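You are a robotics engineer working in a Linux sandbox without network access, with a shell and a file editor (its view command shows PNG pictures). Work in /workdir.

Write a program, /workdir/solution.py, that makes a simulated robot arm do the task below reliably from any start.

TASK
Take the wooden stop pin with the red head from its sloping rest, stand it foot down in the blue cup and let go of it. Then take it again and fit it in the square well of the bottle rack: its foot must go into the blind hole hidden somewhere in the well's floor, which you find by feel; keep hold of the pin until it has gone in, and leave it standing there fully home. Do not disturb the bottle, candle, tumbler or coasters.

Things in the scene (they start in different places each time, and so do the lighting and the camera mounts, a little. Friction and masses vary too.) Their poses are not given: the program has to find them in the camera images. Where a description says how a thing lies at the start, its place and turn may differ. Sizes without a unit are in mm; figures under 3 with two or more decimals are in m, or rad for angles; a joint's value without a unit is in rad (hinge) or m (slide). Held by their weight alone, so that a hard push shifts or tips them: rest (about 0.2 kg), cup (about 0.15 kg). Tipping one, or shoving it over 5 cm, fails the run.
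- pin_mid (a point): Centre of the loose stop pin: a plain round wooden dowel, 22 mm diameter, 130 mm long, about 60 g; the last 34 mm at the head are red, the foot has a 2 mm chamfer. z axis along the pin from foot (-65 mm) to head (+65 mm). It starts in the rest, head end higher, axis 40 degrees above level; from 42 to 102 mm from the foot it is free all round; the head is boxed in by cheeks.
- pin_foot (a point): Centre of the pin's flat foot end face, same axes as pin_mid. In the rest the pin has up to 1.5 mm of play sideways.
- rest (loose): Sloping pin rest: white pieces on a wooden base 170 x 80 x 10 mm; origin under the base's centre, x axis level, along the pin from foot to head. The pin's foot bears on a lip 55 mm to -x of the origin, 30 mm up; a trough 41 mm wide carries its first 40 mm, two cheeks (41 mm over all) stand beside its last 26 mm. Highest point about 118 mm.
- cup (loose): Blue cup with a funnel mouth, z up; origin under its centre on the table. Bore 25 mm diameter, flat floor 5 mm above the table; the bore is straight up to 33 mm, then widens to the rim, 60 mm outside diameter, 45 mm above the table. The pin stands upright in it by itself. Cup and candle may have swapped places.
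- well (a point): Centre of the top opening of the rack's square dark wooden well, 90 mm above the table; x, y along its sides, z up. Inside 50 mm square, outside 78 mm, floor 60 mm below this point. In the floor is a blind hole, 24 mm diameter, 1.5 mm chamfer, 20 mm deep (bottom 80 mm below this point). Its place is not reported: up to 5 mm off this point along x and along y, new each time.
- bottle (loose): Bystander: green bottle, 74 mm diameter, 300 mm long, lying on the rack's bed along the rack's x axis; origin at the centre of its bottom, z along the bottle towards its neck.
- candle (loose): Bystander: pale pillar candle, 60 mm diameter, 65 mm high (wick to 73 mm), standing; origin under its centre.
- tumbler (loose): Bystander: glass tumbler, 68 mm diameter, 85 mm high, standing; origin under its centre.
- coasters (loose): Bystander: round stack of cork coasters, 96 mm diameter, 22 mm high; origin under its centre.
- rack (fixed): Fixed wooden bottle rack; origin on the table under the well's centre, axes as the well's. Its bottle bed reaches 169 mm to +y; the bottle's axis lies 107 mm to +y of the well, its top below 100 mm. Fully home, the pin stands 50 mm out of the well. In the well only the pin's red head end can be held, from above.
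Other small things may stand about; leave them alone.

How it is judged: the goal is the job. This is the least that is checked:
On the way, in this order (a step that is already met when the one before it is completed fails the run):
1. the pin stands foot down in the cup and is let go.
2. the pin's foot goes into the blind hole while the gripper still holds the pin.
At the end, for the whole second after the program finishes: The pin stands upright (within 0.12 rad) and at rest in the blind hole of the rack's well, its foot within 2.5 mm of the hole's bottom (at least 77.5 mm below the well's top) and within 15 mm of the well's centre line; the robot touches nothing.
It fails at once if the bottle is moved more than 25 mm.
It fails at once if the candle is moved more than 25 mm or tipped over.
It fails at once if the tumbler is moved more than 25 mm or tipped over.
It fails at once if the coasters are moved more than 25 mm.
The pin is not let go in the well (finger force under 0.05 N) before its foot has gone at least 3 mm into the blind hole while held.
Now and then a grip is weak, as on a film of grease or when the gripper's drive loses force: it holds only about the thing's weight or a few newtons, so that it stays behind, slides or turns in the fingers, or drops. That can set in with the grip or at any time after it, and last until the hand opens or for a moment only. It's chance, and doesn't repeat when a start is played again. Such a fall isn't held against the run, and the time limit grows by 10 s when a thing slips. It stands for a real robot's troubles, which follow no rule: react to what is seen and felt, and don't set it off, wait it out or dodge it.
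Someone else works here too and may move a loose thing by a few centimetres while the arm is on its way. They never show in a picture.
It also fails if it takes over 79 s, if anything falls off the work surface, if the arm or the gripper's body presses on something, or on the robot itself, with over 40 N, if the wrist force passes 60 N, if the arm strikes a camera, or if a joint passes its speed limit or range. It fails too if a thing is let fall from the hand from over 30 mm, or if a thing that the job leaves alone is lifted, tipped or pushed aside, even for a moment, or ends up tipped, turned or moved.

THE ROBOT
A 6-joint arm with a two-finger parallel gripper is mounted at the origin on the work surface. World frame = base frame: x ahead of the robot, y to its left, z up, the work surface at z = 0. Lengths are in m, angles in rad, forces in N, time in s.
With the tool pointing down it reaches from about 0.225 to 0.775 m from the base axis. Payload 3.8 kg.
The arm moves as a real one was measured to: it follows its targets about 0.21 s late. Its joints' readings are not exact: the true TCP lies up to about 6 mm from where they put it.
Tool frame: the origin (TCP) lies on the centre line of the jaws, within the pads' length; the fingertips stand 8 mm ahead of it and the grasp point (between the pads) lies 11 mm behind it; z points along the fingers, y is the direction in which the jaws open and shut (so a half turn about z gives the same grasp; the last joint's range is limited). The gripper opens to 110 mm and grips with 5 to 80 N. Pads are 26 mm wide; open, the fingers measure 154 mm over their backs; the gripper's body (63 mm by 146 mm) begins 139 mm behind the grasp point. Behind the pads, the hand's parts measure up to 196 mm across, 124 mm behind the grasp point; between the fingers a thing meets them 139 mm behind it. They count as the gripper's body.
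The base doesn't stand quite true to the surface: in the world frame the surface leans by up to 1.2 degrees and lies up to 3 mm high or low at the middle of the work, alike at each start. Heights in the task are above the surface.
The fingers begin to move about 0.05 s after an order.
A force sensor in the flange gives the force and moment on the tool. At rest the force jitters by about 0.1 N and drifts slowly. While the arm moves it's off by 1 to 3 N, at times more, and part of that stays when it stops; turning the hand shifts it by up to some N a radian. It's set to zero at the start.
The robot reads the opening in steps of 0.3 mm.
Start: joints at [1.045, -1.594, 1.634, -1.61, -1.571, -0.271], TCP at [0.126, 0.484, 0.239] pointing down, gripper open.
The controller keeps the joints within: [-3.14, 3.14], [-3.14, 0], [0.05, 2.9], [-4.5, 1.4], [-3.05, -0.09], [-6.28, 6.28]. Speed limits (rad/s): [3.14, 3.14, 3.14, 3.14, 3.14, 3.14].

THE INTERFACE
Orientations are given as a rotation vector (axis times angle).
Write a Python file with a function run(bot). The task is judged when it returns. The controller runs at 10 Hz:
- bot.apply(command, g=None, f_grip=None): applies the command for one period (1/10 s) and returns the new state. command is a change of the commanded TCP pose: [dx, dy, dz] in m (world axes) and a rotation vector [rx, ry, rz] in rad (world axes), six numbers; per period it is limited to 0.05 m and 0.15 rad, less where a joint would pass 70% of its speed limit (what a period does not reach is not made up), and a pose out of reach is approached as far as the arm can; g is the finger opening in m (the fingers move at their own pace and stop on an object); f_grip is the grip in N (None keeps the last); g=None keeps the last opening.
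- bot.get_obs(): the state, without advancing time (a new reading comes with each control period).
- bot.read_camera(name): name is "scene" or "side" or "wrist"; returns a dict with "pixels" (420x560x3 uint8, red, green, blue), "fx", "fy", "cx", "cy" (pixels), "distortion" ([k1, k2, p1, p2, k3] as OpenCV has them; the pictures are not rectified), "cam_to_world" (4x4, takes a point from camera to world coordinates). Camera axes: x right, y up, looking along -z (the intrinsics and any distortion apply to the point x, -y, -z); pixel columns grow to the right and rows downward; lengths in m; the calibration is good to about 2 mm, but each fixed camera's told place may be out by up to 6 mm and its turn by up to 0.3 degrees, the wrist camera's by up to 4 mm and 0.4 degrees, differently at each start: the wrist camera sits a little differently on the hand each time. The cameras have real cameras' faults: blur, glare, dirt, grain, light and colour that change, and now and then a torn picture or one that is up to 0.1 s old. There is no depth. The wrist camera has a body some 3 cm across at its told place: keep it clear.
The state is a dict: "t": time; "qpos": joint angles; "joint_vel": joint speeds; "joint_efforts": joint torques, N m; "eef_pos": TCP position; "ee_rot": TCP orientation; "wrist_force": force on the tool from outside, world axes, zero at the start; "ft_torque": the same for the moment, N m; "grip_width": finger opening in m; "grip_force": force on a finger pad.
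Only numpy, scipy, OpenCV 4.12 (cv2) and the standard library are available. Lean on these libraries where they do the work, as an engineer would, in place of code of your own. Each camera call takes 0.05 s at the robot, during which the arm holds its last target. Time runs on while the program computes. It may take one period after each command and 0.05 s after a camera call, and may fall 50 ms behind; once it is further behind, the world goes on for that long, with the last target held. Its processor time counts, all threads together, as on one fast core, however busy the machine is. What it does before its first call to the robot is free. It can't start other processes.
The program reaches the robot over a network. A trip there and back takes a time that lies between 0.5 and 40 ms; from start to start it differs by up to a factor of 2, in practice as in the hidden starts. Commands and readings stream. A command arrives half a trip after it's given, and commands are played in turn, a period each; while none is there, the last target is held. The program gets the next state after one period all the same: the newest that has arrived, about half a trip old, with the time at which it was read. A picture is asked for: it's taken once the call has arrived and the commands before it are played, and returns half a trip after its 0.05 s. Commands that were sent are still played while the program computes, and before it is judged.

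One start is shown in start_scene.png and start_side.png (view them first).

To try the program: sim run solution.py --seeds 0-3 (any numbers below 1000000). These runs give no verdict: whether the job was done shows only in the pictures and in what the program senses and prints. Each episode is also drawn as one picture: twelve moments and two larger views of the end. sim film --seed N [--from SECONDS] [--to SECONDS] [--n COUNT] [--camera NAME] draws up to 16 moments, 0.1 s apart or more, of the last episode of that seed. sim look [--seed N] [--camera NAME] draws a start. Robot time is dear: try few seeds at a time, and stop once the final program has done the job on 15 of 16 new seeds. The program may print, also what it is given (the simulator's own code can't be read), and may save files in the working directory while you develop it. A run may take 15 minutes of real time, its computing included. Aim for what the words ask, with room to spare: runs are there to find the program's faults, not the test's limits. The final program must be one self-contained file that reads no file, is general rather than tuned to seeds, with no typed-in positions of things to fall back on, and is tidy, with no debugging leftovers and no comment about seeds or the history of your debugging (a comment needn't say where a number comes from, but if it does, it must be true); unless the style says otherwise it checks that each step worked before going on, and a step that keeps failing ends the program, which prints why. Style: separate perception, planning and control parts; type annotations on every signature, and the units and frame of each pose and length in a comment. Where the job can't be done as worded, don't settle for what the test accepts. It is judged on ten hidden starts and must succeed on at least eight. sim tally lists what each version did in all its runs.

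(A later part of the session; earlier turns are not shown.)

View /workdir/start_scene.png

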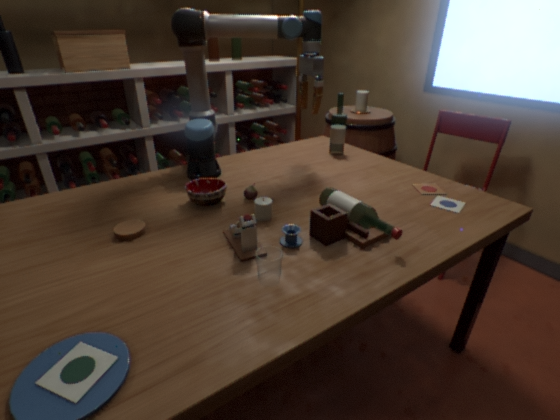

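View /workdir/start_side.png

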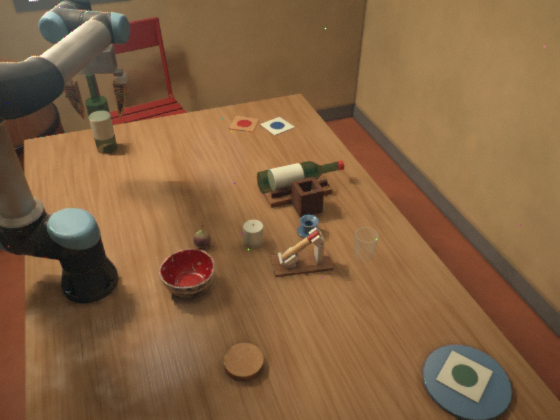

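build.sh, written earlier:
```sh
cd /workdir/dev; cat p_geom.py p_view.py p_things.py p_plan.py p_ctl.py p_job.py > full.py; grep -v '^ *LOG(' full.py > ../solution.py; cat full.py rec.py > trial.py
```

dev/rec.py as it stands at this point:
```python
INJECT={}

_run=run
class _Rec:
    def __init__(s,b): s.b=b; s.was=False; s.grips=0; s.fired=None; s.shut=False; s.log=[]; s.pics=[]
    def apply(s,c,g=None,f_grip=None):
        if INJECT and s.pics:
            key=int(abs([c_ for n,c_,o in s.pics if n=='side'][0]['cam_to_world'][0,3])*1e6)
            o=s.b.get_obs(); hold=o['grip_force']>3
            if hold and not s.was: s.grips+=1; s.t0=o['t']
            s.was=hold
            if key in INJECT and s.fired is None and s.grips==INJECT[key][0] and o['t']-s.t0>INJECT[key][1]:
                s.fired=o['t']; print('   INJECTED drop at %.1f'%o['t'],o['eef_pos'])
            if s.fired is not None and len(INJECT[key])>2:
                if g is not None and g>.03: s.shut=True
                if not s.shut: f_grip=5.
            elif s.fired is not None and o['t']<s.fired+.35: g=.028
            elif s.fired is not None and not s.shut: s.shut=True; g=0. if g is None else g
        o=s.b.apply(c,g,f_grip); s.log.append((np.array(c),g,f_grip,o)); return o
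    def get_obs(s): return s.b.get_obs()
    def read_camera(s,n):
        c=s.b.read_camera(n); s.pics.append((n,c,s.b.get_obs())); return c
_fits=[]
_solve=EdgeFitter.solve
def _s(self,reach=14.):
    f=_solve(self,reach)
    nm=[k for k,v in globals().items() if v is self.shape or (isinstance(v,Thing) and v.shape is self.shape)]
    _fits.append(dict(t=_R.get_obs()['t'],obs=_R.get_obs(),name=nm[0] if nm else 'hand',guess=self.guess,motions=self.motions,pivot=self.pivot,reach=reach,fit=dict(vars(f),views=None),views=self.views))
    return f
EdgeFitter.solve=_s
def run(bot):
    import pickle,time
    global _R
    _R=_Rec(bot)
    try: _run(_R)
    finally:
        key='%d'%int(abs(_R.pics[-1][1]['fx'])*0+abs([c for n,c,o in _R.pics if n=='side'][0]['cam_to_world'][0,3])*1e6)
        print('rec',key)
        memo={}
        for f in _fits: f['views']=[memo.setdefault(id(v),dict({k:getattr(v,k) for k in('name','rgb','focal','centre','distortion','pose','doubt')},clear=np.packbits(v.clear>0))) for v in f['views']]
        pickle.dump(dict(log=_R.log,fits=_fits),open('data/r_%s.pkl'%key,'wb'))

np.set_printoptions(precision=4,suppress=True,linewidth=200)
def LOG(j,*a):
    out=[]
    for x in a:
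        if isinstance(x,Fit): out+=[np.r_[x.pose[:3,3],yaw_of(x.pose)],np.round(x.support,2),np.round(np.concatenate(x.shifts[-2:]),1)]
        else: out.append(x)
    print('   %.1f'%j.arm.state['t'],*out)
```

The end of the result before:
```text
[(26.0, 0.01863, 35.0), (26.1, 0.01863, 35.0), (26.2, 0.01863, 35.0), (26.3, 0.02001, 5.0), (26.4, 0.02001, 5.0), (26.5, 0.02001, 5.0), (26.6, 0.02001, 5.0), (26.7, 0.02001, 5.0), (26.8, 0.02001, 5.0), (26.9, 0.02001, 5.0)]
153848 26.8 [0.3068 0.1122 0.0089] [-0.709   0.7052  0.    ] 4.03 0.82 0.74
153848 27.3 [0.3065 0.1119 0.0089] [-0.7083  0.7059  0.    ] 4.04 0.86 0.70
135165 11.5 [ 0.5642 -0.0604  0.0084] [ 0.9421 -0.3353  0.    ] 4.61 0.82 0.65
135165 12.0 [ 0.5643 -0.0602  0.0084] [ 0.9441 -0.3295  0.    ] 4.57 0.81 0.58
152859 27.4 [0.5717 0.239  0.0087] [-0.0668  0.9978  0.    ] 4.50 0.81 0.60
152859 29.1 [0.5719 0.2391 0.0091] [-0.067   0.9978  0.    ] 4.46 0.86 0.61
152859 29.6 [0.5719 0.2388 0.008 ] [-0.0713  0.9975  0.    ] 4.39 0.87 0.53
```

```bash
cd /workdir/dev; sed -i 's/if not s.shut: f_grip=5./if not s.shut: g=.02018/' rec.py; sh build.sh; (cat trial.py; echo "INJECT={153848:(2,1.7),135914:(2,6.6,'weak'),168076:(1,1.6),152859:(2,1.5)}") > inj.py; cd ..; sim run dev/inj.py --seeds 1,4,6,7 | grep -v -E ' (red|joint|closed|held|rest|cup|cup with the pin) \[' | cut -c1-200
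```

```text
seed 1: stopped at 99.01 s: out of time (99.01 s, 3.36 s of it while the program computed)
  peaks (forces smoothed over 0.04 s; joint_speed as a share of its limit): {'wrist_N': 13.22, 'joint_speed': 0.42}
  printed:
       7.1 closed 0.018975 34.99912075989414
      7.1 s  took the pin from the rest
       17.7 cupfloor 0.0009099556604433544 [0.0004 0.0001] [-0.5676 -0.2635  9.8432]
       17.7 slide 0.0
     22.5 s  the pin stands in the cup
       23.3 closed 0.01863 35.60803188632022
       INJECTED drop at 24.8 [0.5708 0.0497 0.2413]
     25.4 s  fit_in_well: the pin slipped out of the fingers
       26.9 loose [0.5794 0.2371 0.0143] [ 0.7733 -0.634   0.    ] [ 0.4904  0.3101  0.0143 -0.6049] [0.29 0.38 0.54] [ 1.2 -1.4 -0.4 -0.8] 1.54 0.38791126012802124
       28.6 loose [0.5719 0.2406 0.0087] [-0.0629  0.998   0.    ] [0.5792 0.1258 0.0087 1.6929] [0.54 0.33 0.78] [-1.  -1.2  0.3 -0.1] 4.42 0.8745825886726379
       28.6 loose [0.5717 0.2411 0.0091] [-0.065   0.9979  0.    ] [0.5792 0.1264 0.0091 1.694 ] [0.54 0.32 0.79] [-1.1 -1.3  0.3  0.1] 4.42 0.8594470024108887
       32.4 loose2 [-0.0496  0.9988  0.    ] [0.5785 0.1254 0.0091 1.624 ] [0.69 0.68 0.34 0.75] [-0.4 -0.6  0.1  0. ] 8.391956150531769
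       32.4 grasp [0.5767 0.1614 0.0186 1.6204 0.    ] False 0.035999999999999976
       36.6 closed 0.01863 34.99442292144522
     36.6 s  took the pin from where it lay
     46.3 s  laid the pin back in the rest
       51.8 closed 0.018975 35.00004399291356
     51.8 s  took the pin from the rest
       62.1 cupfloor 0.0009249511881643763 [0.0005 0.0001] [-0.8039  0.0923 10.6251]
       62.1 slide 0.0005
     66.9 s  the pin stands in the cup
       67.6 closed 0.017249999999999998 35.045376248835964
       70.1 rack [ 0.6305  0.2436 -0.0042  0.3231] [0.53 0.61 0.81] [ 1.1  0.1  0.  -0.4]
       77.2 probe [0. 0. 0.] True -10.15 [-0.9433 -0.4842  9.8151] [ 0.4785 -0.2099 19.855 ]
       77.2 slide 0.012
     77.2 s  fit_in_well: the pin slid up in the fingers
       87.1 cupfloor 0.007629822724177789 [0.0007 0.    ] [-1.0254  0.631  12.1145]
       87.1 slide 0.001
     90.6 s  the pin stands in the cup
       91.2 closed 0.017249999999999998 35.80185824423097
       93.8 rack [ 0.6305  0.2435 -0.0043  0.3218] [0.54 0.61 0.82] [ 1.   0.  -0.1 -0.1]
    rec 152859
seed 4: ran (53.14 s, 2.18 s of it while the program computed)
  peaks (forces smoothed over 0.04 s; joint_speed as a share of its limit): {'wrist_N': 22.52, 'joint_speed': 0.47}
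  printed:
       6.9 closed 0.018975 34.99910558690317
      6.9 s  took the pin from the rest
       INJECTED drop at 8.4 [ 0.5392 -0.2658  0.198 ]
      9.0 s  stand_in_cup: the pin slipped out of the fingers
       11.1 loose [ 0.6019 -0.1252  0.0099] [0.9733 0.2296 0.    ] [ 0.49   -0.1516  0.0099  0.2445] [0.57 0.7  0.62] [ 0.2 -0.1 -0.3 -0.5] 3.4 0.125
       13.1 loose [ 0.6008 -0.1279  0.0104] [0.9759 0.2182 0.    ] [ 0.4885 -0.153   0.0104  0.2142] [0.57 0.7  0.64] [ 1.  -0.1 -0.1 -0.8] 5.2 0.9605821371078491
       13.1 loose [ 0.6007 -0.1279  0.0106] [0.9753 0.2209 0.    ] [ 0.4886 -0.1533  0.0106  0.2135] [0.58 0.71 0.65] [ 0.8  0.  -0.3 -1.2] 5.01 0.970508337020874
       16.4 loose2 [0.9756 0.2197 0.    ] [ 0.4883 -0.1528  0.0086  0.2232] [0.53 0.54 0.69 0.62] [ 0.8 -0.6 -0.1 -1.3] 8.350877732038498
       16.4 grasp [ 0.5655 -0.1354  0.0219  0.2215 -0.4887] False 0.07911381204393927
       21.4 closed 0.018975 35.52221480989829
     21.4 s  took the pin from where it lay
       32.2 cupfloor 0.0034299558615598575 [0.0007 0.0001] [-0.7763  0.2835 16.6504]
       32.2 slide 0.0005
     37.9 s  the pin stands in the cup
       38.2 closed 0.01863 34.990723905202685
       40.7 rack [ 0.6545  0.1161 -0.0048 -0.2453] [0.57 0.7  0.8 ] [ 0.7  0.1  0.2 -0.2]
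       47.9 probe [0. 0. 0.] False -11.5 [ 0.438  -0.3571  0.0318] [ 0.2327 -1.8486 18.4965]
       47.9 slide -0.001
       49.6 slide 0.0025
     49.6 s  the pin went 22 mm into the hole
       51.4 home [  0.   0. 140.] 0.9899577498435974
     51.4 s  done: the pin stands in the hole
    rec 168076
seed 6: ran (52.88 s, 2.33 s of it while the program computed)
  peaks (forces smoothed over 0.04 s; joint_speed as a share of its limit): {'wrist_N': 12.84, 'joint_speed': 0.38}
  printed:
       6.6 closed 0.018975 34.99936268781312
      6.6 s  took the pin from the rest
       16.7 cupfloor 0.0019156020031684423 [0.0002 0.0001] [-1.0265 -0.0222  9.8695]
       16.7 slide 0.0
     21.6 s  the pin stands in the cup
       22.4 closed 0.01863 35.2936912743462
     23.2 s  fit_in_well: the pin slipped out of the fingers
       INJECTED drop at 24.0 [ 0.557  -0.0874  0.2358]
       24.7 loose [ 0.5683 -0.082   0.1169] [0.027  0.0208 0.9994] [ 0.5652 -0.0844  0.002  -0.3474] [0.92 0.51 0.67] [ 0.6 -0.4  0.4 -1.1] 3.96 0.4033161401748657
       24.7 loose [ 0.5693 -0.0816  0.1223] [-0.012  -0.0165  0.9998] [ 0.5706 -0.0797  0.0073 -0.525 ] [0.93 0.53 0.75] [-0.1 -0.5 -0.3 -0.7] 4.48 0.48797640204429626
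     28.4 s  the pin stands in the cup
       29.2 closed 0.017249999999999998 35.00101254267065
     29.7 s  fit_in_well: the pin slipped out of the fingers
       31.3 loose [ 0.5689 -0.0811  0.1223] [-0.0089 -0.0126  0.9999] [ 0.5699 -0.0796  0.0073 -0.6119] [0.92 0.58 0.75] [ 0.2 -0.5 -0.  -0.7] 4.31 0.39902037382125854
       31.3 loose [ 0.5695 -0.0813  0.1227] [-0.0439  0.013   0.999 ] [ 0.5745 -0.0828  0.0078 -2.968 ] [0.94 0.61 0.69] [ 0.3 -0.4 -0.6 -0.7] 4.26 0.38835838437080383
     35.0 s  the pin stands in the cup
       35.7 closed 0.017249999999999998 35.347778749710415
       38.1 rack [ 0.5164  0.1331 -0.0013 -0.0514] [0.28 0.7  0.78] [1.  0.1 0.1 0.1]
       44.3 probe [0. 0. 0.] True -1.29 [ 0.1637  0.1677 10.7278] [ 1.0106  0.2358 28.7133]
       44.3 slide -0.001
       45.5 probe [-3.  -3.5  0. ] True 0.39 [ 0.207   1.2399 11.5914] [-2.0787 -3.1408 29.1082]
       45.5 slide -0.0015
       47.8 probe [3.  3.5 0. ] False -11.5 [ 0.6441 -0.6822  0.4054] [ 3.4197  2.1758 17.6042]
       47.8 slide 0.0
       49.3 slide 0.002
     49.3 s  the pin went 20 mm into the hole
       51.1 home [  2.   2. 142.] 0.9169398546218872
     51.1 s  done: the pin stands in the hole
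    rec 153848
seed 7: ran (54.23 s, 2.51 s of it while the program computed)
  peaks (forces smoothed over 0.04 s; joint_speed as a share of its limit): {'wrist_N': 11.07, 'joint_speed': 0.47}
  printed:
       6.5 closed 0.018975 35.000040574232116
      6.5 s  took the pin from the rest
      7.0 s  stand_in_cup: the pin slipped out of the fingers
       8.7 loose [ 0.4891 -0.2708  0.1128] [ 0.7197 -0.3577  0.595 ] [ 0.4063 -0.2296  0.0443 -0.5243] [0.59 0.62 0.66] [-0.5  0.7  0.4  0.3] 5.0 0.6360167860984802
       8.7 loose [ 0.4829 -0.2679  0.1061] [ 0.718  -0.3614  0.5948] [ 0.4003 -0.2264  0.0377 -0.6247] [0.52 0.63 0.81] [-0.5  0.3  0.9 -0.5] 5.37 1.0
       13.7 closed 0.017939999999999998 34.99992689510691
     13.7 s  took the pin from the rest
       INJECTED drop at 20.2 [ 0.5906 -0.0837  0.1177]
       23.4 cupfloor 0.0062426749459025856 [ 0.0006 -0.0002] [ 0.0548 -0.0896  8.1515]
       23.4 slide 0.0005
     28.9 s  the pin stands in the cup
       29.2 closed 0.017249999999999998 34.99872051877901
     29.7 s  fit_in_well: the pin slipped out of the fingers
       31.3 loose [ 0.5853 -0.0762  0.1244] [-0.015   0.0292  0.9995] [ 0.587  -0.0796  0.0095  0.0002] [0.92 0.6  0.68] [ 0.   0.4 -0.2  0.9] 4.92 0.3970274031162262
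       31.3 loose [ 0.5851 -0.0763  0.1246] [-0.0192  0.0122  0.9997] [ 0.5873 -0.0777  0.0097  0.0001] [0.94 0.63 0.69] [ 0.   0.4 -0.4  0.7] 4.95 0.38899004459381104
     35.0 s  the pin stands in the cup
       35.7 closed 0.017249999999999998 34.99903125688434
       38.6 rack [ 0.6482  0.2197 -0.0025 -0.15  ] [0.52 0.72 0.83] [ 1.  -0.1  0.6 -0.9]
       44.5 probe [0. 0. 0.] True 2.08 [-0.4736  0.6208  9.6671] [ 0.4799  0.3773 32.0781]
       44.5 slide -0.0005
       45.8 probe [-3.  -3.5  0. ] True 0.21 [-0.0845  0.7814  9.2376] [-2.415  -3.1195 32.2863]
       45.8 slide -0.001
       47.1 probe [3.  3.5 0. ] True -0.2 [-1.0073  0.4856  8.6536] [ 3.2884  3.6113 32.0861]
       47.1 slide -0.001
       49.2 probe [-4.   3.5  0. ] False -11.6 [ 0.5612 -0.1706 -0.1099] [-3.6643  3.92   20.6885]
       49.2 slide -0.0015
       50.7 slide -0.001
     50.7 s  the pin went 20 mm into the hole
       52.5 home [ -2.   6. 140.] 0.9943441152572632
     52.5 s  done: the pin stands in the hole
    rec 135914
seed 1 drawn, picture: /workdir/pics/film_55_1.png
seed 4 drawn, picture: /workdir/pics/film_55_4.png
seed 6 drawn, picture: /workdir/pics/film_55_6.png
seed 7 drawn, picture: /workdir/pics/film_55_7.png
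4 run
```

```bash
cd /workdir/dev && cat build.sh && wc -l p_*.py ../solution.py && cat p_geom.py p_view.py
```

```bash
cd /workdir/dev && cat p_things.py
```

```bash
cd /workdir/dev && cat p_plan.py p_ctl.py
```

```bash
cd /workdir/dev && cat p_job.py
```

```text
cd /workdir/dev; cat p_geom.py p_view.py p_things.py p_plan.py p_ctl.py p_job.py > full.py; grep -v '^ *LOG(' full.py > ../solution.py; cat full.py rec.py > trial.py
sed -i '/#DEV$/d' ../solution.py
   115 p_ctl.py
   187 p_geom.py
   389 p_job.py
   208 p_plan.py
   378 p_things.py
   209 p_view.py
  1470 ../solution.py
  2956 total
"""Stand the stop pin in the cup, take it again and fit it in the rack's blind hole.

Conventions: lengths in m, angles in rad, forces in N, times in s.  A pose is a 4x4 matrix
that takes points from a thing's own frame to the world (= robot base) frame, unless its
comment names another frame.  The pin's frame has its origin in the foot face, z to the head.

Parts: 1 geometry, 2 perception, 3 planning, 4 control, 5 the job.
"""
from __future__ import annotations

from collections import Counter
from dataclasses import dataclass, field, replace
from functools import cached_property, partial
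from typing import Any, Callable, Iterable, Sequence

import cv2
import numpy as np
from scipy.spatial.transform import Rotation

Array = np.ndarray
cv2.setNumThreads(1)

# ======================================================================================
# 1. GEOMETRY
# ======================================================================================

MM = 1e-3                       # m
UP = np.array([0.0, 0.0, 1.0])  # world frame

PIN_LENGTH = 0.130              # m
PIN_RADIUS = 0.011              # m
PIN_RED = 0.034                 # m, length of the red head
REST_SLOPE = np.radians(40.0)   # rad, the pin's axis above level
CUP_FLOOR = 0.005               # m above the cup's origin
CUP_BORE_TOP = 0.033            # m above the cup's origin
CUP_RIM = 0.045                 # m above the cup's origin
WELL_TOP = 0.090                # m above the rack's origin
WELL_FLOOR = 0.030              # m above the rack's origin
HOLE_DEPTH = 0.020              # m below the well's floor
PAD_BACK = 0.011                # m, grasp point behind the TCP along tool z
TIP_AHEAD = 0.008               # m, fingertips ahead of the TCP along tool z


class Setback(Exception):
    """A step went wrong and has to be done again; the message says why."""


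def pose_of(position: Sequence[float] = (0, 0, 0), rotvec: Sequence[float] = (0, 0, 0)) -> Array:
    """Pose from a position (m) and a rotation vector (rad), in the frame they are given in."""
    pose = np.eye(4)
    pose[:3, :3] = cv2.Rodrigues(np.array(rotvec, float))[0]
    pose[:3, 3] = position
    return pose


def carry(pose: Array, points: Array | Sequence[float]) -> Array:
    """Points (m) in the pose's own frame, expressed in its parent frame."""
    return np.asarray(points) @ pose[:3, :3].T + pose[:3, 3]


def shifted(pose: Array, offset: Array | Sequence[float]) -> Array:
    """The pose moved by an offset (m, parent frame)."""
    return pose_of(offset) @ pose


def yaw_of(pose: Array) -> float:
    """Heading (rad) of the pose's x axis about its parent's z axis."""
    return float(np.arctan2(pose[1, 0], pose[0, 0]))


def turn_between(start: Array, end: Array) -> Array:
    """Rotation vector (rad, parent frame) that turns one pose's axes into another's."""
    return Rotation.from_matrix(end[:3, :3] @ start[:3, :3].T).as_rotvec()


def angle_between(a: Array, b: Array) -> float:
    """Angle (rad) between two unit vectors."""
    return float(np.arccos(np.clip(a @ b, -1.0, 1.0)))


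def norm(vector: Array) -> float:
    """Length of a vector, in the vector's unit."""
    return float(np.linalg.norm(vector))


def circle(radius: float, height: float, count: int = 24) -> Array:
    """Points on a level circle about the z axis, in the unit of the arguments."""
    angle = np.arange(count) * 2 * np.pi / count
    return np.column_stack([radius * np.cos(angle), radius * np.sin(angle), np.full(count, height)])


def rectangle(x: Sequence[float], y: Sequence[float], height: float) -> Array:
    """Corners of a level rectangle with the given x and y ranges, in the arguments' unit."""
    return np.array([(x[0], y[0], height), (x[1], y[0], height),
                     (x[1], y[1], height), (x[0], y[1], height)], float)


def pinched(pin: Array, tool: Array) -> Array:
    """The pose (tool frame) that a pin (world frame) takes when the jaws close on it and centre it."""
    foot, axis = carry(np.linalg.inv(tool), pin[:3, 3]), pin[:3, 2] @ tool[:3, :3]
    return pose_of((foot[0], 0, foot[2]), (0, np.arctan2(axis[0], axis[2]), 0))


def hold_of(held: Array) -> float:
    """How far (m) from its foot a pin with the pose `held` (tool frame) is gripped."""
    return float(carry(np.linalg.inv(held), -PAD_BACK * UP)[2])


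# The pin as it lies in the rest (rest frame).
PIN_IN_REST = pose_of((-0.055, 0, 0.030), (0, np.pi / 2 - REST_SLOPE, 0))


@dataclass
class Solid:
    """A convex solid spanned between two polygons (m, frame of the shape it belongs to)."""
    bottom: Array
    top: Array
    drawn: bool = True          # False: it hides what is behind it, but shows no edges

    def planes(self) -> Array:
        """Rows (outward normal, offset in m): the side faces, then bottom and top."""
        low, high = self.bottom, self.top
        normals = np.vstack([np.cross(np.roll(low, -1, 0) - low, high - low),
                             np.cross(low[1] - low[0], low[2] - low[0]),
                             np.cross(high[1] - high[0], high[2] - high[0])])
        anchors = np.vstack([low, low[0], high[0]])
        outward = np.sign(((anchors - np.vstack([low, high]).mean(0)) * normals).sum(1))
        normals *= (outward / np.linalg.norm(normals, axis=1))[:, None]
        return np.column_stack([normals, (normals * anchors).sum(1)])

    def edges(self) -> list[tuple[Array, Array, Array, Array, bool]]:
        """(start, end, normal of one face, normal of the other, is a crease) of each edge."""
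        normals, count = self.planes()[:, :3], len(self.bottom)
        edges = []
        for i in range(count):
            edges.append((self.bottom[i - 1], self.bottom[i], normals[(i - 1) % count], normals[-2], True))
            edges.append((self.top[i - 1], self.top[i], normals[(i - 1) % count], normals[-1], True))
            edges.append((self.bottom[i], self.top[i], normals[(i - 1) % count], normals[i], count <= 4))
        return edges if self.drawn else []


def box(x: Sequence[float], y: Sequence[float], z: Sequence[float], pose: Array = np.eye(4)) -> Solid:
    """A box with the given ranges (mm) in the frame of `pose`."""
    return Solid(*(carry(pose, rectangle(x, y, height) * MM) for height in z))


def cone(radii: Sequence[float], z: Sequence[float], pose: Array = np.eye(4)) -> Solid:
    """A cylinder or cut cone with the given end radii and heights (mm) in the frame of `pose`."""
    return Solid(*(carry(pose, circle(radius, height) * MM) for radius, height in zip(radii, z)))


class Shape:
    """Edge model of a thing (m, its own frame): convex solids, and loops seen from above."""

    SPACING = 3 * MM            # m between edge samples
    SKIN = 0.4 * MM             # m; solids shrink by this so as not to hide their own edges

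    def __init__(self, solids: Sequence[Solid], loops: Sequence[Array] = ()) -> None:
        edges = [edge for solid in solids for edge in solid.edges()]
        edges += [(loop[i - 1], loop[i], UP, UP, True) for loop in loops for i in range(len(loop))]
        rows = []
        for start, end, face_a, face_b, crease in edges:
            length = norm(end - start)
            count = max(1, round(length / self.SPACING))
            for share in (np.arange(count) + 0.5) / count:
                rows.append(np.r_[start + share * (end - start), (end - start) / length, face_a, face_b, crease])
        self.samples = np.array(rows)
        planes = [solid.planes() for solid in solids]
        self.planes = np.vstack(planes).astype(np.float32)
        self.first_plane = np.cumsum([0] + [len(p) for p in planes[:-1]])

    def visible_edges(self, eye: Array) -> tuple[Array, Array]:
        """Edge points (m) and their directions that can be seen from `eye` (m, own frame)."""
        rays = eye - self.samples[:, :3]
        front_a = (rays * self.samples[:, 6:9]).sum(1) > 0
        front_b = (rays * self.samples[:, 9:12]).sum(1) > 0
        samples = self.samples[(front_a != front_b) | (front_a & (self.samples[:, 12] > 0))]
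        points = samples[:, :3].astype(np.float32)
        gap = self.planes[:, 3] - self.SKIN - points @ self.planes[:, :3].T
        rate = (eye.astype(np.float32) - points) @ self.planes[:, :3].T
        rate[np.abs(rate) < 1e-9] = 1e-9
        crossing = gap / rate
        enter = np.maximum.reduceat(np.where(rate < 0, crossing, 0), self.first_plane, axis=1)
        leave = np.minimum.reduceat(np.where(rate > 0, crossing, 1), self.first_plane, axis=1)
        seen = ~(np.maximum(enter, 0) < leave).any(1)
        return samples[seen, :3], samples[seen, 3:6]


# ======================================================================================
# 2. PERCEPTION
# ======================================================================================

BLACK_LIFT = 12                 # grey levels; keeps the noise in dark places out of colour ratios
# Log red, green, blue -> redness, brightness, blueness.
OPPONENT = np.array([[1, -1, 0], [1 / 3, 1 / 3, 1 / 3], [-1, 0, 1]], np.float32)


def ramp(value: Array, low: float, high: float) -> Array:
    """0 below `low`, 1 above `high`, linear between."""
    return np.clip((value - low) / (high - low), 0, 1)


def sample(image: Array, pixels: Array) -> Array:
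    """Bilinear samples of an image at a 2-D array of (column, row) places; 0 outside."""
    return cv2.remap(image, pixels.astype(np.float32), None, cv2.INTER_LINEAR)


@dataclass
class View:
    """One picture with its camera model."""
    name: str
    rgb: Array
    focal: Array                # px
    centre: Array               # px
    distortion: Array
    pose: Array                 # camera to world; the camera looks along its -z
    doubt: float = 0.0          # px, how far the whole picture may be out of place
    clear: Array = field(default_factory=lambda: np.ones((420, 560), np.float32))  # 0: hidden by the hand

    def project(self, points: Array) -> Array:
        """Pixels (column, row) of points (m, world frame), for arrays of any shape."""
        local = (points - self.pose[:3, 3]) @ self.pose[:3, :3]
        depth = np.maximum(-local[..., 2], MM)
        x, y = local[..., 0] / depth, -local[..., 1] / depth
        k1, k2, p1, p2, k3 = self.distortion
        r2 = np.minimum(x * x + y * y, 2.0)
        gain = 1 + r2 * (k1 + r2 * (k2 + r2 * k3))
        bent = np.stack([x * gain + 2 * p1 * x * y + p2 * (r2 + 2 * x * x),
                         y * gain + 2 * p2 * x * y + p1 * (r2 + 2 * y * y)], -1)
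        return bent * self.focal + self.centre

    def without(self, solids: Sequence[Solid], pose: Array) -> View:
        """This view with what is covered by solids (given in the frame of `pose`) masked out too."""
        hidden = np.zeros(self.clear.shape, np.uint8)
        for solid in solids:
            corners = self.project(carry(pose, np.vstack([solid.bottom, solid.top])))
            cv2.fillConvexPoly(hidden, cv2.convexHull(np.round(corners).astype(np.int32)), 1)
        return replace(self, clear=self.clear * (1 - cv2.dilate(hidden, np.ones((5, 5)))))

    def unmasked(self) -> View:
        """This view with nothing masked out, for looking at what is between the fingers."""
        return replace(self, clear=np.ones_like(self.clear))

    @cached_property
    def smooth(self) -> Array:
        """The picture without hot pixels and grain, lifted off black."""
        rgb = cv2.medianBlur(self.rgb, 3) if self.name == "wrist" else self.rgb
        return cv2.GaussianBlur(rgb.astype(np.float32) + BLACK_LIFT, (0, 0), 0.8)

    @cached_property
    def colours(self) -> dict[str, Array]:
        """How well (0..1) each pixel fits each colour, judged against the table around it."""
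        small = cv2.resize(self.rgb, None, fx=0.125, fy=0.125, interpolation=cv2.INTER_AREA)
        table = cv2.medianBlur(small, 31 if self.name == "wrist" else 13)
        table = cv2.resize(table.astype(np.float32) + BLACK_LIFT, self.rgb.shape[1::-1])
        red, light, blue = cv2.split(cv2.transform(cv2.log(self.smooth / table), OPPONENT))
        maps = {"red": ramp(red, 0.03, 0.28) * ramp(2 * red + blue, 0.1, 0.4),
                "blue": ramp(blue, 0.4, 0.9) * ramp(blue + red, 0.1, 0.35),
                "green": ramp(-red, 0.2, 0.55) * ramp(-light, 0.0, 0.3),
                "white": ramp(blue, 0.1, 0.33) * ramp(light, -0.35, -0.05) * ramp(-blue, -1.1, -0.8),
                "dark": ramp(-light, 0.1, 0.6),
                "odd": np.maximum(ramp(np.abs(red), 0.08, 0.3), ramp(blue, 0.15, 0.4))}
        return {colour: match * self.clear for colour, match in maps.items()}


@dataclass
class Fit:
    """Result of fitting a shape's edges to pictures."""
    pose: Array                     # the shape's frame to world
    views: Sequence[View]
    support: list[float]            # per view: share (0..1) of the model edges in sight that were found
    shifts: list[Array]             # per view: px by which the picture was out of place

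    @property
    def merit(self) -> float:
        """Mean support (0..1); the wrist camera's close views count threefold."""
        return float(np.average(self.support, weights=[3 if view.name == "wrist" else 1 for view in self.views]))


class EdgeFitter:
    """Fits a shape's pose to the edges in several views.

    The pose is searched about a guess along given motions, each a twist (m, rad) in the
    shape's frame about a pivot, scaled to one standard deviation of the guess.
    """

    STEP = 0.5                  # px between samples across an edge
    CONTRAST = 0.035            # log tone per px at which an edge counts half
    TONE_WEIGHT = np.array([[1.0, 0.5, 0.6]], np.float32)
    SEARCH_SAMPLES = 260

    def __init__(self, shape: Shape, guess: Array, motions: Array, views: Sequence[View],
                 pivot: Sequence[float] = (0, 0, 0)) -> None:
        self.shape, self.guess, self.motions, self.views = shape, guess, motions, views
        self.pivot = np.array(pivot, float)      # m, shape frame
        self.random = np.random.default_rng(0)

    def pose(self, state: Array) -> Array:
        """The shape's pose for a state (motions, then two picture shifts per view; all in sigmas)."""
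        twist = state[:len(self.motions)] @ self.motions
        return self.guess @ pose_of(self.pivot + twist[:3], twist[3:]) @ pose_of(-self.pivot)

    def picture_shift(self, state: Array, index: int) -> Array:
        """Shift (px) of one view's picture."""
        first = len(self.motions) + 2 * index
        return state[first:first + 2] * self.views[index].doubt

    def scan(self, state: Array, reach: float) -> tuple[Array, Array, Array]:
        """Edge strength up to `reach` (px) across each model edge, the edges' Jacobian and views."""
        across = np.arange(-reach - self.STEP, reach + 1.5 * self.STEP, self.STEP)
        pose = self.pose(state)
        nudged = [self.pose(state + 0.01 * unit) for unit in np.eye(len(state))[:len(self.motions)]]
        strengths, jacobians, owners = [np.zeros((0, len(across) - 2))], [np.zeros((0, len(state)))], []
        for index, view in enumerate(self.views):
            points, directions = self.shape.visible_edges(carry(np.linalg.inv(pose), view.pose[:3, 3]))
            if view.name != "wrist":
                points, directions = points[::2], directions[::2]
            pixels = view.project(carry(pose, points))
            along = view.project(carry(pose, points + MM * directions)) - pixels
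            normals = along[:, ::-1] * (1, -1) / (np.linalg.norm(along, axis=1)[:, None] + 1e-9)
            places = pixels + self.picture_shift(state, index)
            keep = sample(view.clear, places[None])[0] > 0.99
            if not keep.any():
                continue
            points, pixels, normals = points[keep], pixels[keep], normals[keep]
            lines = places[keep, None] + across[:, None] * normals[:, None]
            rgb = sample(view.smooth, lines)
            change = (rgb[:, 2:] - rgb[:, :-2]) / (2 * self.STEP * rgb.mean(1, keepdims=True) + 1)
            slope = np.sqrt(cv2.transform(cv2.transform(change, OPPONENT) ** 2, self.TONE_WEIGHT ** 2))
            strengths.append(slope * (sample(view.clear, lines[:, 1:-1]) > 0.99))
            jacobian = np.zeros((len(points), len(state)))
            for column, other in enumerate(nudged):
                jacobian[:, column] = ((view.project(carry(other, points)) - pixels) * normals).sum(1) / 0.01
            first = len(self.motions) + 2 * index
            jacobian[:, first:first + 2] = normals * view.doubt
            jacobians.append(jacobian)
            owners += [index] * len(points)
        return self.ridges(np.vstack(strengths)), np.vstack(jacobians), np.array(owners)

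    def ridges(self, slope: Array) -> Array:
        """Keep the peaks of each row of tone slopes, graded from 0 to 1 by their contrast."""
        peak = np.zeros(slope.shape, bool)
        peak[:, 1:-1] = (slope[:, 1:-1] > slope[:, :-2]) & (slope[:, 1:-1] >= slope[:, 2:])
        return (peak * slope ** 2 / (slope ** 2 + self.CONTRAST ** 2)).astype(np.float32)

    def search(self, state: Array, reach: float) -> Array:
        """Evolve a population of states towards the one with most model edges on picture edges."""
        ridges, jacobian, _ = self.scan(state, reach)
        if not len(ridges):
            return state
        stride = 1 + len(ridges) // self.SEARCH_SAMPLES
        ridges, jacobian = ridges[::stride], jacobian[::stride].astype(np.float32)
        width = ridges.shape[1]
        rows = np.arange(len(ridges), dtype=np.int32) * width
        stiffness = jacobian.T @ jacobian / len(jacobian)
        trials = 1.3 * self.random.standard_normal((2500, len(state))) - state
        for blur in (2.5, 2.0, 1.6, 1.3, 1.0, 0.8):     # px
            hills = cv2.GaussianBlur(ridges, (0, 1), blur / self.STEP) * (2.5 * blur / self.STEP)
            hills = np.minimum(hills, 1)
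            hills[:, [0, -1]] = 0
            columns = (trials.astype(np.float32) @ jacobian.T / self.STEP + width / 2).astype(np.int32)
            score = hills.ravel()[rows + np.clip(columns, 0, width - 1)].sum(1) * stride
            best = trials[np.argsort(((state + trials) ** 2).sum(1) - score)[:40]]
            spread = np.linalg.cholesky(np.linalg.inv(stiffness * (3 / blur) ** 2 + 4 * np.eye(len(state))))
            children = np.repeat(best, 12, 0) + self.random.standard_normal((480, len(state))) @ spread.T
            trials = np.vstack([best, children])
        return state + best[0]

    def polish(self, state: Array) -> tuple[Array, Array, Array]:
        """Least squares on softly matched edges; also each sample's support and view."""
        ridges, jacobian, owners = self.scan(state, 6.0)
        across = (np.arange(ridges.shape[1]) - ridges.shape[1] // 2) * self.STEP
        change, found = np.zeros(len(state)), np.zeros(len(ridges))
        for width in (2.0, 1.6, 1.3, 1.1, 1.0, 1.0):        # px
            match = ridges * np.exp(-0.5 * ((across - (jacobian @ change)[:, None]) / width) ** 2)
            found = match.sum(1)
            weighted = jacobian.T * (0.5 * found / (found + 0.3))
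            change = np.linalg.solve(weighted @ jacobian + np.eye(len(state)),
                                     weighted @ (match @ across / (found + 1e-9)) - state)
        return state + change, np.minimum(found, 1), owners

    def solve(self, reach: float = 14.0) -> Fit:
        """Search up to `reach` (px) from the guess, then polish."""
        state = self.search(np.zeros(len(self.motions) + 2 * len(self.views)), reach)
        for _ in range(2):
            state, found, owners = self.polish(state)
        indices = range(len(self.views))
        return Fit(self.pose(state), self.views,
                   [float(found[owners == i].sum() / max(20, (owners == i).sum())) for i in indices],
                   [self.picture_shift(state, i) for i in indices])


def motions(*sigmas: float) -> Array:
    """Twists for the non-zero standard deviations of x, y, z (m) and turns about them (rad)."""
    return np.diag(sigmas)[np.array(sigmas) > 0]
```

```text

# ---- the things ----------------------------------------------------------------------

def pin_solids(pose: Array = np.eye(4)) -> list[Solid]:
    """The pin's wooden and red parts, at `pose` in the frame of the shape they go into."""
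    return [cone((11, 11), (1, 96), pose), cone((11, 11), (96, 130), pose)]


def rest_solids() -> list[Solid]:
    """The rest (rest frame); trough and cheeks are laid out in the frame of the pin it holds."""
    solids = [box((-85, 85), (-40, 40), (0, 10)), box((40, 56), (-18, 18), (10, 85)),
              box((-6, 19), (-20.5, 20.5), (-8, 0), PIN_IN_REST),
              box((11, 19), (-20.5, 20.5), (0, 40), PIN_IN_REST),
              box((11, 19), (-20.5, 20.5), (104, 130), PIN_IN_REST)]
    for side in ((12.5, 20.5), (-20.5, -12.5)):
        solids += [box((0, 11), side, (0, 40), PIN_IN_REST), box((-6, 11), side, (104, 130), PIN_IN_REST)]
    return solids


def cup_solids() -> list[Solid]:
    """The cup's foot plate, stem and funnel (cup frame)."""
    return [cone((33.5, 33.5), (0, 5)), cone((16, 16), (5, 30)), cone((16, 30), (30, 45))]


def finger_solids(opening: float, length: float = 105.0) -> list[Solid]:
    """The last `length` (mm) of the two fingers (tool frame) at an opening (m)."""
    half, back = opening / MM / 2, 1 + 0.292 * (length + 8)
    return [Solid(rectangle((-13, 13), (side * half, side * (half + back)), -length) * MM,
                  rectangle((-13, 13), (side * half, side * (half + 1)), 8) * MM) for side in (1, -1)]


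GRIPPER_BODY = box((-31.5, 31.5), (-73, 73), (-185, -163))      # tool frame, as the wrist camera sees it
PIN_IN_CUP = pose_of((0, 0, CUP_FLOOR))                         # cup frame
PIN = Shape(pin_solids())


@dataclass
class Thing:
    """What a thing looks like: its edges, and colours expected at points (m, its own frame)."""
    name: str
    shape: Shape
    marks: list[tuple[str, float, Array]]       # colour, weight (negative: should be absent), points
    round: bool = False
    pin: Array | None = None                    # pose of the pin in it (its own frame)


def along_pin(pose: Array, *distances: float) -> Array:
    """Points (m, the pose's parent frame) on a pin's axis at distances (mm) from its foot."""
    return carry(pose, np.outer(distances, UP) * MM)


REST = Thing("rest", Shape(rest_solids() + pin_solids(PIN_IN_REST)), [
    ("red", 1.0, along_pin(PIN_IN_REST, 103, 112, 121) + 6 * MM * UP),
    ("white", 0.7, np.array([(48, 0, 30), (48, 0, 50), (48, 16, 100), (48, -16, 100)]) * MM),
    ("white", 1.0, np.array([(-60, 0, 25), (-42, 17, 35), (-42, -17, 35)]) * MM),
    ("red", -1.0, circle(70, 100, 8) * MM), ("odd", -1.5, circle(110, 0, 10) * MM)], pin=PIN_IN_REST)
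EMPTY_REST = Thing("empty rest", Shape(rest_solids()), REST.marks[1:])
CUP = Thing("cup", Shape(cup_solids()), [
    ("blue", 1.0, np.vstack([circle(22, 40, 8), circle(24, 5, 8)]) * MM),
    ("blue", -1.0, circle(45, 25, 8) * MM), ("blue", -1.0, circle(75, 10, 8) * MM)], round=True)
CUP_WITH_PIN = Thing("cup with the pin", Shape(cup_solids() + pin_solids(PIN_IN_CUP)), CUP.marks + [
    ("red", 1.0, along_pin(PIN_IN_CUP, 105, 115, 128)), ("red", -1.0, circle(35, 120, 8) * MM)],
    round=True, pin=PIN_IN_CUP)
RACK = Thing("rack", Shape([box((-39, 39), (-39, 39), (0, 90))], [rectangle((-25, 25), (-25, 25), 90) * MM]), [
    ("dark", 1.0, np.vstack([circle(18, 90, 6), circle(30, 30, 6)]) * MM),
    ("green", 0.5, np.array([(x, 107, 60) for x in (-125, 45, 75, 110)]) * MM),
    ("white", 0.5, np.array([(x, 107, 70) for x in (-90, -60, -30, 0)]) * MM),
    ("dark", -0.5, np.array([(80, -60, 0), (-80, -60, 0), (0, -100, 0)]) * MM)])


def colour_search(thing: Thing, views: Sequence[View], centre: Array, half_size: Sequence[float],
                  yaws: Iterable[float], count: int = 1) -> list[tuple[float, Array]]:
    """Best (score, pose) places for a thing's colours, standing level at the height of `centre`.

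    The search covers `half_size` (m, world x and y) about `centre` (m, world frame).
    """
    cell = 5 * MM if max(half_size) > 0.15 else 2.5 * MM
    margin = int(max(np.linalg.norm(points[:, :2], axis=1).max() for _, _, points in thing.marks) / cell) + 1
    cells = [int(half / cell) for half in half_size]
    xs, ys = (centre[i] + cell * np.arange(-cells[i] - margin, cells[i] + margin + 1) for i in (0, 1))
    plane = np.dstack([*np.meshgrid(xs, ys, indexing="ij"), np.zeros((len(xs), len(ys)))])
    pixels: dict[int, list[Array]] = {}
    layers: dict[tuple[str, int], Array] = {}

    def layer(colour: str, height: float) -> Array:
        """Mean over the views of a colour on the level plane `height` (m) above the table."""
        level = round(height / (10 * MM))
        if level not in pixels:
            pixels[level] = [view.project(plane + (centre[2] + level * 10 * MM) * UP) for view in views]
        if (colour, level) not in layers:
            seen = list(zip(views, pixels[level]))
            layers[colour, level] = (sum(sample(view.colours[colour], at) for view, at in seen)
                                     / np.maximum(sum(sample(view.clear, at) for view, at in seen), min(2, len(seen))))
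        return layers[colour, level]

    rows, columns = 2 * cells[0] + 1, 2 * cells[1] + 1
    best, best_yaw = np.full((rows, columns), -np.inf, np.float32), np.zeros((rows, columns))
    for yaw in [0.0] if thing.round else yaws:
        score = np.zeros_like(best)
        for colour, weight, points in thing.marks:
            for x, y, z in carry(pose_of(rotvec=yaw * UP), points):
                i, j = margin + round(x / cell), margin + round(y / cell)
                score += weight / len(points) * layer(colour, z)[i:i + rows, j:j + columns]
        best_yaw[score > best] = yaw
        best = np.maximum(best, score)
    found = []
    for _ in range(count):
        i, j = np.unravel_index(best.argmax(), best.shape)
        found.append((float(best[i, j]), pose_of((xs[margin + i], ys[margin + j], centre[2]), best_yaw[i, j] * UP)))
        cv2.circle(best, (int(j), int(i)), int(0.05 / cell), -np.inf, -1)
    return found


def pin_pose(foot: Array, axis: Array) -> Array:
    """Pin pose from its foot (m, world frame) and unit axis, with its y axis level."""
    return pose_of(foot, np.arctan2(axis[1], axis[0]) * UP) @ pose_of(rotvec=(0, angle_between(axis, UP), 0))


def facing_frames(view: View, feet: Array, axes: Array) -> Array:
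    """For pins given by foot (m, world frame) and unit axis: rows towards the eye, sideways, along."""
    facing = view.pose[:3, 3] - feet - 0.09 * axes
    facing -= (facing * axes).sum(1, keepdims=True) * axes
    facing /= np.linalg.norm(facing, axis=1, keepdims=True) + 1e-9
    return np.stack([facing, np.cross(axes, facing), axes], 1)


def head_contrast(view: View, feet: Array, axes: Array) -> Array:
    """For pins given by foot (m, world frame) and unit axis: redness of the head less that beside it."""
    head = [(11, 0, 101), (11, 0, 113), (9, 5, 106), (9, -5, 106), (8, 7, 125), (8, -7, 125), (0, 0, 128), (-7, 0, 128)]
    beside = [(11, 0, 90), (11, 0, 80), (-15, 0, 134), (-15, 0, 142), (0, 19, 113), (0, -19, 113)]
    points = feet[:, None] + np.array(head + beside) * MM @ facing_frames(view, feet, axes)
    pixels = view.project(points)
    red = sample(view.colours["red"], pixels) * sample(view.clear, pixels)
    return red[:, :len(head)].mean(1) - red[:, len(head):].mean(1)


def edge_evidence(view: View, feet: Array, axes: Array, marks: Array) -> Array:
    """For pins given by foot (m, world frame) and unit axis: mean contrast (0..1) across edges.

    `marks` has a point (mm) and a direction in each row, in the frame of `facing_frames`.
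    """
    frames = facing_frames(view, feet, axes)
    points = feet[:, None] + marks[:, :3] * MM @ frames
    pixels = view.project(points)
    along = view.project(points + marks[:, 3:] * MM @ frames) - pixels
    across = 1.8 * along[..., ::-1] * (1, -1) / (np.linalg.norm(along, axis=2, keepdims=True) + 1e-9)
    ratio = (sample(view.smooth, pixels + across) + 1) / (sample(view.smooth, pixels - across) + 1)
    step = cv2.transform(cv2.transform(cv2.log(ratio), OPPONENT) ** 2, EdgeFitter.TONE_WEIGHT ** 2)
    return (step / (step + 0.015) * sample(view.clear, pixels)).mean(1)


def ring_marks(height: float, radius: float, degrees: Sequence[float]) -> list[tuple[float, ...]]:
    """Rows for `edge_evidence` on a ring (mm) round the pin; 0 degrees faces the eye."""
    return [(radius * np.cos(a), radius * np.sin(a), height, -np.sin(a), np.cos(a), 0) for a in np.radians(degrees)]


PIN_SIDES = np.array([(0, side, height, 0, 0, 1) for side in (11, -11) for height in range(6, 96, 16)], float)
PIN_ENDS = np.array(ring_marks(130, 11, (135, 165, 195, 225, -25, 25)) + ring_marks(96, 11, (-35, 0, 35))
                    + ring_marks(1, 10.5, (-40, -15, 15, 40)))


def rate_pins(views: Sequence[View], feet: Array, axes: Array, between_fingers: bool = False) -> Array:
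    """How well pins, given by foot (m, world frame) and unit axis, match the views; higher is better."""
    total = np.zeros(len(feet))
    for view in views:
        contrast = head_contrast(view, feet, axes)
        if view.name != "wrist":
            total += 0.5 * contrast + edge_evidence(view, feet, axes, PIN_SIDES)
        elif between_fingers:           # there the sides cannot be told from the fingers' edges
            total += 1.5 * contrast + 3 * edge_evidence(view, feet, axes, PIN_ENDS)
        else:
            total += 1.5 * contrast + 3 * edge_evidence(view, feet, axes, np.vstack([PIN_SIDES, PIN_ENDS[::2]]))
    return total


def red_spots(views: Sequence[View], known: Callable[[Array], Array], centre: Array,
              half_size: Sequence[float], count: int) -> list[Array]:
    """Places (m, world frame) of small red things, other than those where `known(points)` is high.

    The search covers `half_size` (m, world x and y) about `centre` (m, world frame).
    """
    xs, ys = (np.arange(centre[i] - half_size[i], centre[i] + half_size[i], 6 * MM) for i in (0, 1))
    plane = np.dstack([*np.meshgrid(xs, ys, indexing="ij"), np.zeros((len(xs), len(ys)))])
    heights = np.arange(0.010, 0.160, 0.012)
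    layers = []
    for height in heights:
        reds = [sample(view.colours["red"] * view.clear, view.project(plane + height * UP)) for view in views]
        spots = sum(np.sqrt(np.maximum(red - 2 * cv2.blur(red, (15, 15)), 0)) for red in reds)
        layers.append(cv2.blur(spots, (3, 3)) - 2.5 * known(plane + height * UP) - height)
    best, level = np.max(layers, 0), np.argmax(layers, 0)
    found = []
    for _ in range(count):
        i, j = np.unravel_index(best.argmax(), best.shape)
        found.append(np.array([xs[i], ys[j], heights[level[i, j]]]))
        cv2.circle(best, (int(j), int(i)), 4, -9.0, -1)
    return found


class Eyes:
    """Takes pictures and finds things in them.

    The wrist camera is corrected against the fingers, and the fixed cameras against the wrist
    camera, so that every pose returned is in the world frame as the arm's readings have it.
    """

    FIXED = ("scene", "side")
    WORK_CENTRE = np.array([0.5, 0.0, 0.0])     # m, world frame: the surface within the arm's reach
    WORK_HALF_SIZE = (0.3, 0.5)                 # m
    SURE = 3.5                                  # `pin_rating` of a pin that is seen beyond doubt

    def __init__(self, bot: Any) -> None:
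        self.bot = bot
        self.mount = np.eye(4)                  # true wrist camera in the frame of the told one
        self.shift = {name: np.zeros(2) for name in self.FIXED}     # px
        self.doubt = {name: 2.0 for name in self.FIXED}             # px
        self.first_views: list[View] = []       # the scene at the start, with the pin masked out

    def view(self, name: str, frames: int = 1) -> View:
        """One camera's picture; three frames are merged by their median, two by their mean."""
        shots = [self.bot.read_camera(name) for _ in range(frames)]
        pictures, shot = [np.asarray(s["pixels"]) for s in shots], shots[-1]
        rgb = cv2.addWeighted(pictures[0], 0.5, pictures[-1], 0.5, 0)
        if frames == 3:
            a, b, c = pictures
            rgb = np.maximum(np.minimum(a, b), np.minimum(np.maximum(a, b), c))
        view = View(name, rgb, np.array([shot["fx"], shot["fy"]]), np.array([shot["cx"], shot["cy"]]),
                    np.array(shot["distortion"]), np.array(shot["cam_to_world"]))
        if name == "wrist":
            view.pose = view.pose @ self.mount
        else:
            view.centre, view.doubt = view.centre + self.shift[name], self.doubt[name]
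        return view

    def wrist_view(self, frames: int = 2) -> View:
        """The wrist camera's picture with the hand masked out."""
        view, state = self.view("wrist", frames), self.bot.get_obs()
        tool = pose_of(state["eef_pos"], state["ee_rot"])
        view.clear[int(view.project(carry(tool, GRIPPER_BODY.top))[:, 1].min()) - 6:] = 0
        return view.without(finger_solids(state["grip_width"], 135.0), tool)

    def all_views(self) -> list[View]:
        """Pictures of the wrist camera (first) and the two fixed cameras."""
        return [self.wrist_view()] + [self.view(name, 2) for name in self.FIXED]

    def calibrate_wrist(self) -> None:
        """Find how the wrist camera really sits on the hand, from the fingers and body in its picture."""
        view, state = self.view("wrist", 3), self.bot.get_obs()
        tool = pose_of(state["eef_pos"], state["ee_rot"])
        hand = Shape(finger_solids(state["grip_width"]) + [GRIPPER_BODY])
        fit = EdgeFitter(hand, tool, motions(*[2.5 * MM] * 3, *[0.003] * 3), [view],
                         carry(np.linalg.inv(tool), view.pose[:3, 3])).solve(26)
        self.mount = np.linalg.inv(view.pose) @ tool @ np.linalg.inv(fit.pose) @ view.pose

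    def survey(self) -> list[Array]:
        """Poses of rest, cup and rack to about 1 cm, from the fixed cameras."""
        views = [self.view(name, 3) for name in self.FIXED]
        poses = []
        for thing in (REST, CUP, RACK):
            rated = []
            for score, guess in colour_search(thing, views, self.WORK_CENTRE, self.WORK_HALF_SIZE,
                                              np.radians(np.arange(0, 360, 10)), 3):
                fit = EdgeFitter(thing.shape, guess, self.standing(thing, 10 * MM, 2 * MM, 0.15), views).solve(12)
                rated.append((score + 3 * fit.merit, fit.pose))
            self.margins=getattr(self,'margins',[])+[sorted(r[0] for r in rated)[::-1][:2]] #DEV
            poses.append(max(rated, key=lambda pair: pair[0])[1])
        self.first_views = [view.without(pin_solids(), poses[0] @ PIN_IN_REST) for view in views]
        return poses

    @staticmethod
    def standing(thing: Thing, across: float, height: float, yaw: float) -> Array:
        """Motions of a thing that stands on the table, given sigmas in m, m and rad."""
        return motions(across, across, height, 0, 0, 0 if thing.round else yaw)

    def refine(self, thing: Thing, guess: Array, views: Sequence[View]) -> Fit:
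        """Edge fit of a thing whose pose is known to within some 8 mm."""
        return EdgeFitter(thing.shape, guess, self.standing(thing, 4 * MM, 3 * MM, 0.08), views).solve(14)

    def locate(self, thing: Thing, guess: Array, views: Sequence[View]) -> Fit:
        """Edge fit of a thing that is at a guessed pose, or has been moved by up to 7 cm (wrist view first)."""
        yaws = yaw_of(guess) + np.radians(np.arange(-30, 31, 6))
        coloured = colour_search(thing, views, guess[:3, 3], (0.07, 0.07), yaws)[0][1]
        close_up = EdgeFitter(thing.shape, coloured, self.standing(thing, 7 * MM, 2 * MM, 0.1), views[:1]).solve(22).pose
        stayed, *moved = (self.refine(thing, start, views) for start in (guess, coloured, close_up))
        return max([stayed] + [fit for fit in moved if fit.merit > 1.04 * stayed.merit], key=lambda fit: fit.merit)

    def align_fixed(self, fit: Fit) -> None:
        """Adopt the picture shifts of a fit that the wrist camera has anchored."""
        for view, support, shift in zip(fit.views, fit.support, fit.shifts):
            if view.name in self.FIXED and support > 0.3:
                self.shift[view.name] = self.shift[view.name] + shift
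                self.doubt[view.name] = 1.0

    @staticmethod
    def redness(view: View, pin: Array) -> float:
        """How much redder (up to 1) than its surroundings the head of a pin at a pose is in a view."""
        return float(head_contrast(view, pin[None, :3, 3], pin[None, :3, 2])[0])

    def pin_in_hand(self, held: Array, tool: Array, views: Sequence[View]) -> Array | None:
        """The pin's pose (tool frame), which was `held` and may have slid or turned; None if not seen."""
        views, pin = [view.unmasked() for view in views], tool @ held
        hold = hold_of(held)

        def fitted(guess: Array, freedom: Array) -> tuple[float, Array]:
            pose = EdgeFitter(PIN, guess, freedom, views, hold * UP).solve(8).pose
            return float(rate_pins(views, pose[None, :3, 3], pose[None, :3, 2], True)[0]), pose

        slides, turns = (grid.ravel() for grid in np.meshgrid(np.arange(-0.06, 0.0121, 0.002), np.arange(-0.9, 0.91, 0.03)))
        axes = np.column_stack([np.sin(turns), 0 * turns, np.cos(turns)])
        feet, axes = carry(pin, hold * UP + (slides - hold)[:, None] * axes), axes @ pin[:3, :3].T
        red = np.argsort(-head_contrast(views[0], feet, axes))[:900]
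        best = red[np.argmax(rate_pins(views, feet[red], axes[red], True) - 5 * np.abs(slides[red]) - 0.5 * np.abs(turns[red]))]
        slipped = pin @ pose_of(hold * UP, (0, turns[best], 0)) @ pose_of((slides[best] - hold) * UP)
        still_score, still = fitted(pin, motions(1.5 * MM, 0.3 * MM, 1.5 * MM, 0, 0.015, 0))
        slipped_score, slipped = fitted(slipped, motions(2 * MM, 0.3 * MM, 3 * MM, 0, 0.03, 0))
        pin = slipped if slipped_score > still_score + 0.3 else still
        self.last=(still_score,slipped_score,slides[best],turns[best],self.redness(views[0], pin)) #DEV
        return pinched(pin, tool) if self.redness(views[0], pin) > 0.15 else None

    def pin_slide(self, held: Array, tool: Array) -> float:
        """How far (m) the pin, last seen at `held` (tool frame), has slid towards its head."""
        view, pin = self.wrist_view().unmasked(), tool @ held
        slides = np.arange(-0.02, 0.035, 0.5 * MM)
        feet, axes = carry(pin, np.outer(slides, UP)), np.tile(pin[:3, 2], (len(slides), 1))
        score = head_contrast(view, feet, axes) + 2 * edge_evidence(view, feet, axes, PIN_ENDS[:9])
        return float(slides[np.argmax(score - 5 * np.abs(slides))])

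    def loose_pin(self, views: Sequence[View], centre: Array, half_size: Sequence[float]) -> Fit:
        """The pin, lying anyhow with its head within `half_size` (m, x and y) of `centre` (m, world)."""
        bearings, slopes = (grid.ravel() for grid in np.meshgrid(np.radians(np.arange(0, 360, 5)),
                                                                 np.radians(np.arange(-30, 91, 7.5))))
        axes = np.column_stack([np.cos(slopes) * np.cos(bearings), np.cos(slopes) * np.sin(bearings), np.sin(slopes)])
        fits = []
        for head in red_spots(views, self.red_before, centre, half_size, 4 if max(half_size) > 0.1 else 2):
            feet = head - (PIN_LENGTH - PIN_RED / 2) * axes
            above = np.flatnonzero(feet[:, 2] > -0.008)
            # A foot high in the air needs something to lie on, so it is the less likely.
            best = above[np.argmax(rate_pins(views, feet[above], axes[above]) - 5 * np.abs(feet[above, 2] - 0.011))]
            fits.append(self.refine_pin(pin_pose(feet[best], axes[best]), views))
        return max(fits, key=self.pin_rating)

    def refine_pin(self, guess: Array, views: Sequence[View]) -> Fit:
        """Edge fit of the free pin near a guessed pose; lying flat on the table, if that fits as well."""
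        free = EdgeFitter(PIN, guess, motions(*[4 * MM] * 3, 0.08, 0.08, 0), views, 0.1 * UP).solve(14)
        foot, head = along_pin(free.pose, 0, 130)
        if max(foot[2], head[2]) > 0.045:
            return free
        axis = (head - foot) * (1, 1, 0) / norm((head - foot)[:2])
        lying = pin_pose(np.r_[((foot + head) / 2 - PIN_LENGTH / 2 * axis)[:2], PIN_RADIUS], axis)
        flat = EdgeFitter(PIN, lying, motions(2.5 * MM, 4 * MM, 4 * MM, 0.05, 0, 0), views, 0.065 * UP).solve(14)
        return flat if flat.merit > 0.93 * free.merit else free

    @staticmethod
    def clutter(views: Sequence[View], points: Array) -> float:
        """How much (0..1) other than bare table the views show at points (m, world frame)."""
        return float(np.mean([sample(view.colours["odd"], view.project(points[None])) for view in views]))

    def red_before(self, points: Array) -> Array:
        """How red (0..1) it was at the start around a 2-D array of points (m, world frame)."""
        return np.mean([sample(cv2.dilate(cv2.blur(view.colours["red"] * view.clear, (3, 3)), np.ones((7, 7))),
                               view.project(points)) for view in self.first_views], 0)

    def pin_rating(self, fit: Fit) -> float:
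        """`rate_pins` of a fitted pin, less what was there to be seen at the start already."""
        feet, axes = fit.pose[None, :3, 3], fit.pose[None, :3, 2]
        old = 4 * self.red_before(along_pin(fit.pose, 104, 113, 122)[None]).mean() + rate_pins(self.first_views, feet, axes)[0]
        return float(rate_pins(fit.views, feet, axes)[0] - old)

    @staticmethod
    def head_over_well(rack: Fit) -> tuple[Array, float]:
        """Top (m, rack frame) of a pin standing in the well, and its head's best contrast in any view."""
        span = np.arange(-16, 16.1, 2) * MM
        tops = np.stack(np.meshgrid(span, span, WELL_TOP + np.arange(40, 81, 2) * MM), -1).reshape(-1, 3)
        feet, axes = carry(rack.pose, tops) - PIN_LENGTH * UP, np.tile(UP, (len(tops), 1))
        views = [replace(view, centre=view.centre + shift) for view, shift in zip(rack.views, rack.shifts)]
        contrasts = np.array([head_contrast(view, feet, axes) for view in views])
        best = np.argmax(contrasts.sum(0) + sum(edge_evidence(view, feet, axes, PIN_ENDS[:9]) for view in views))
        return tops[best], float(contrasts[:, best].max())
```

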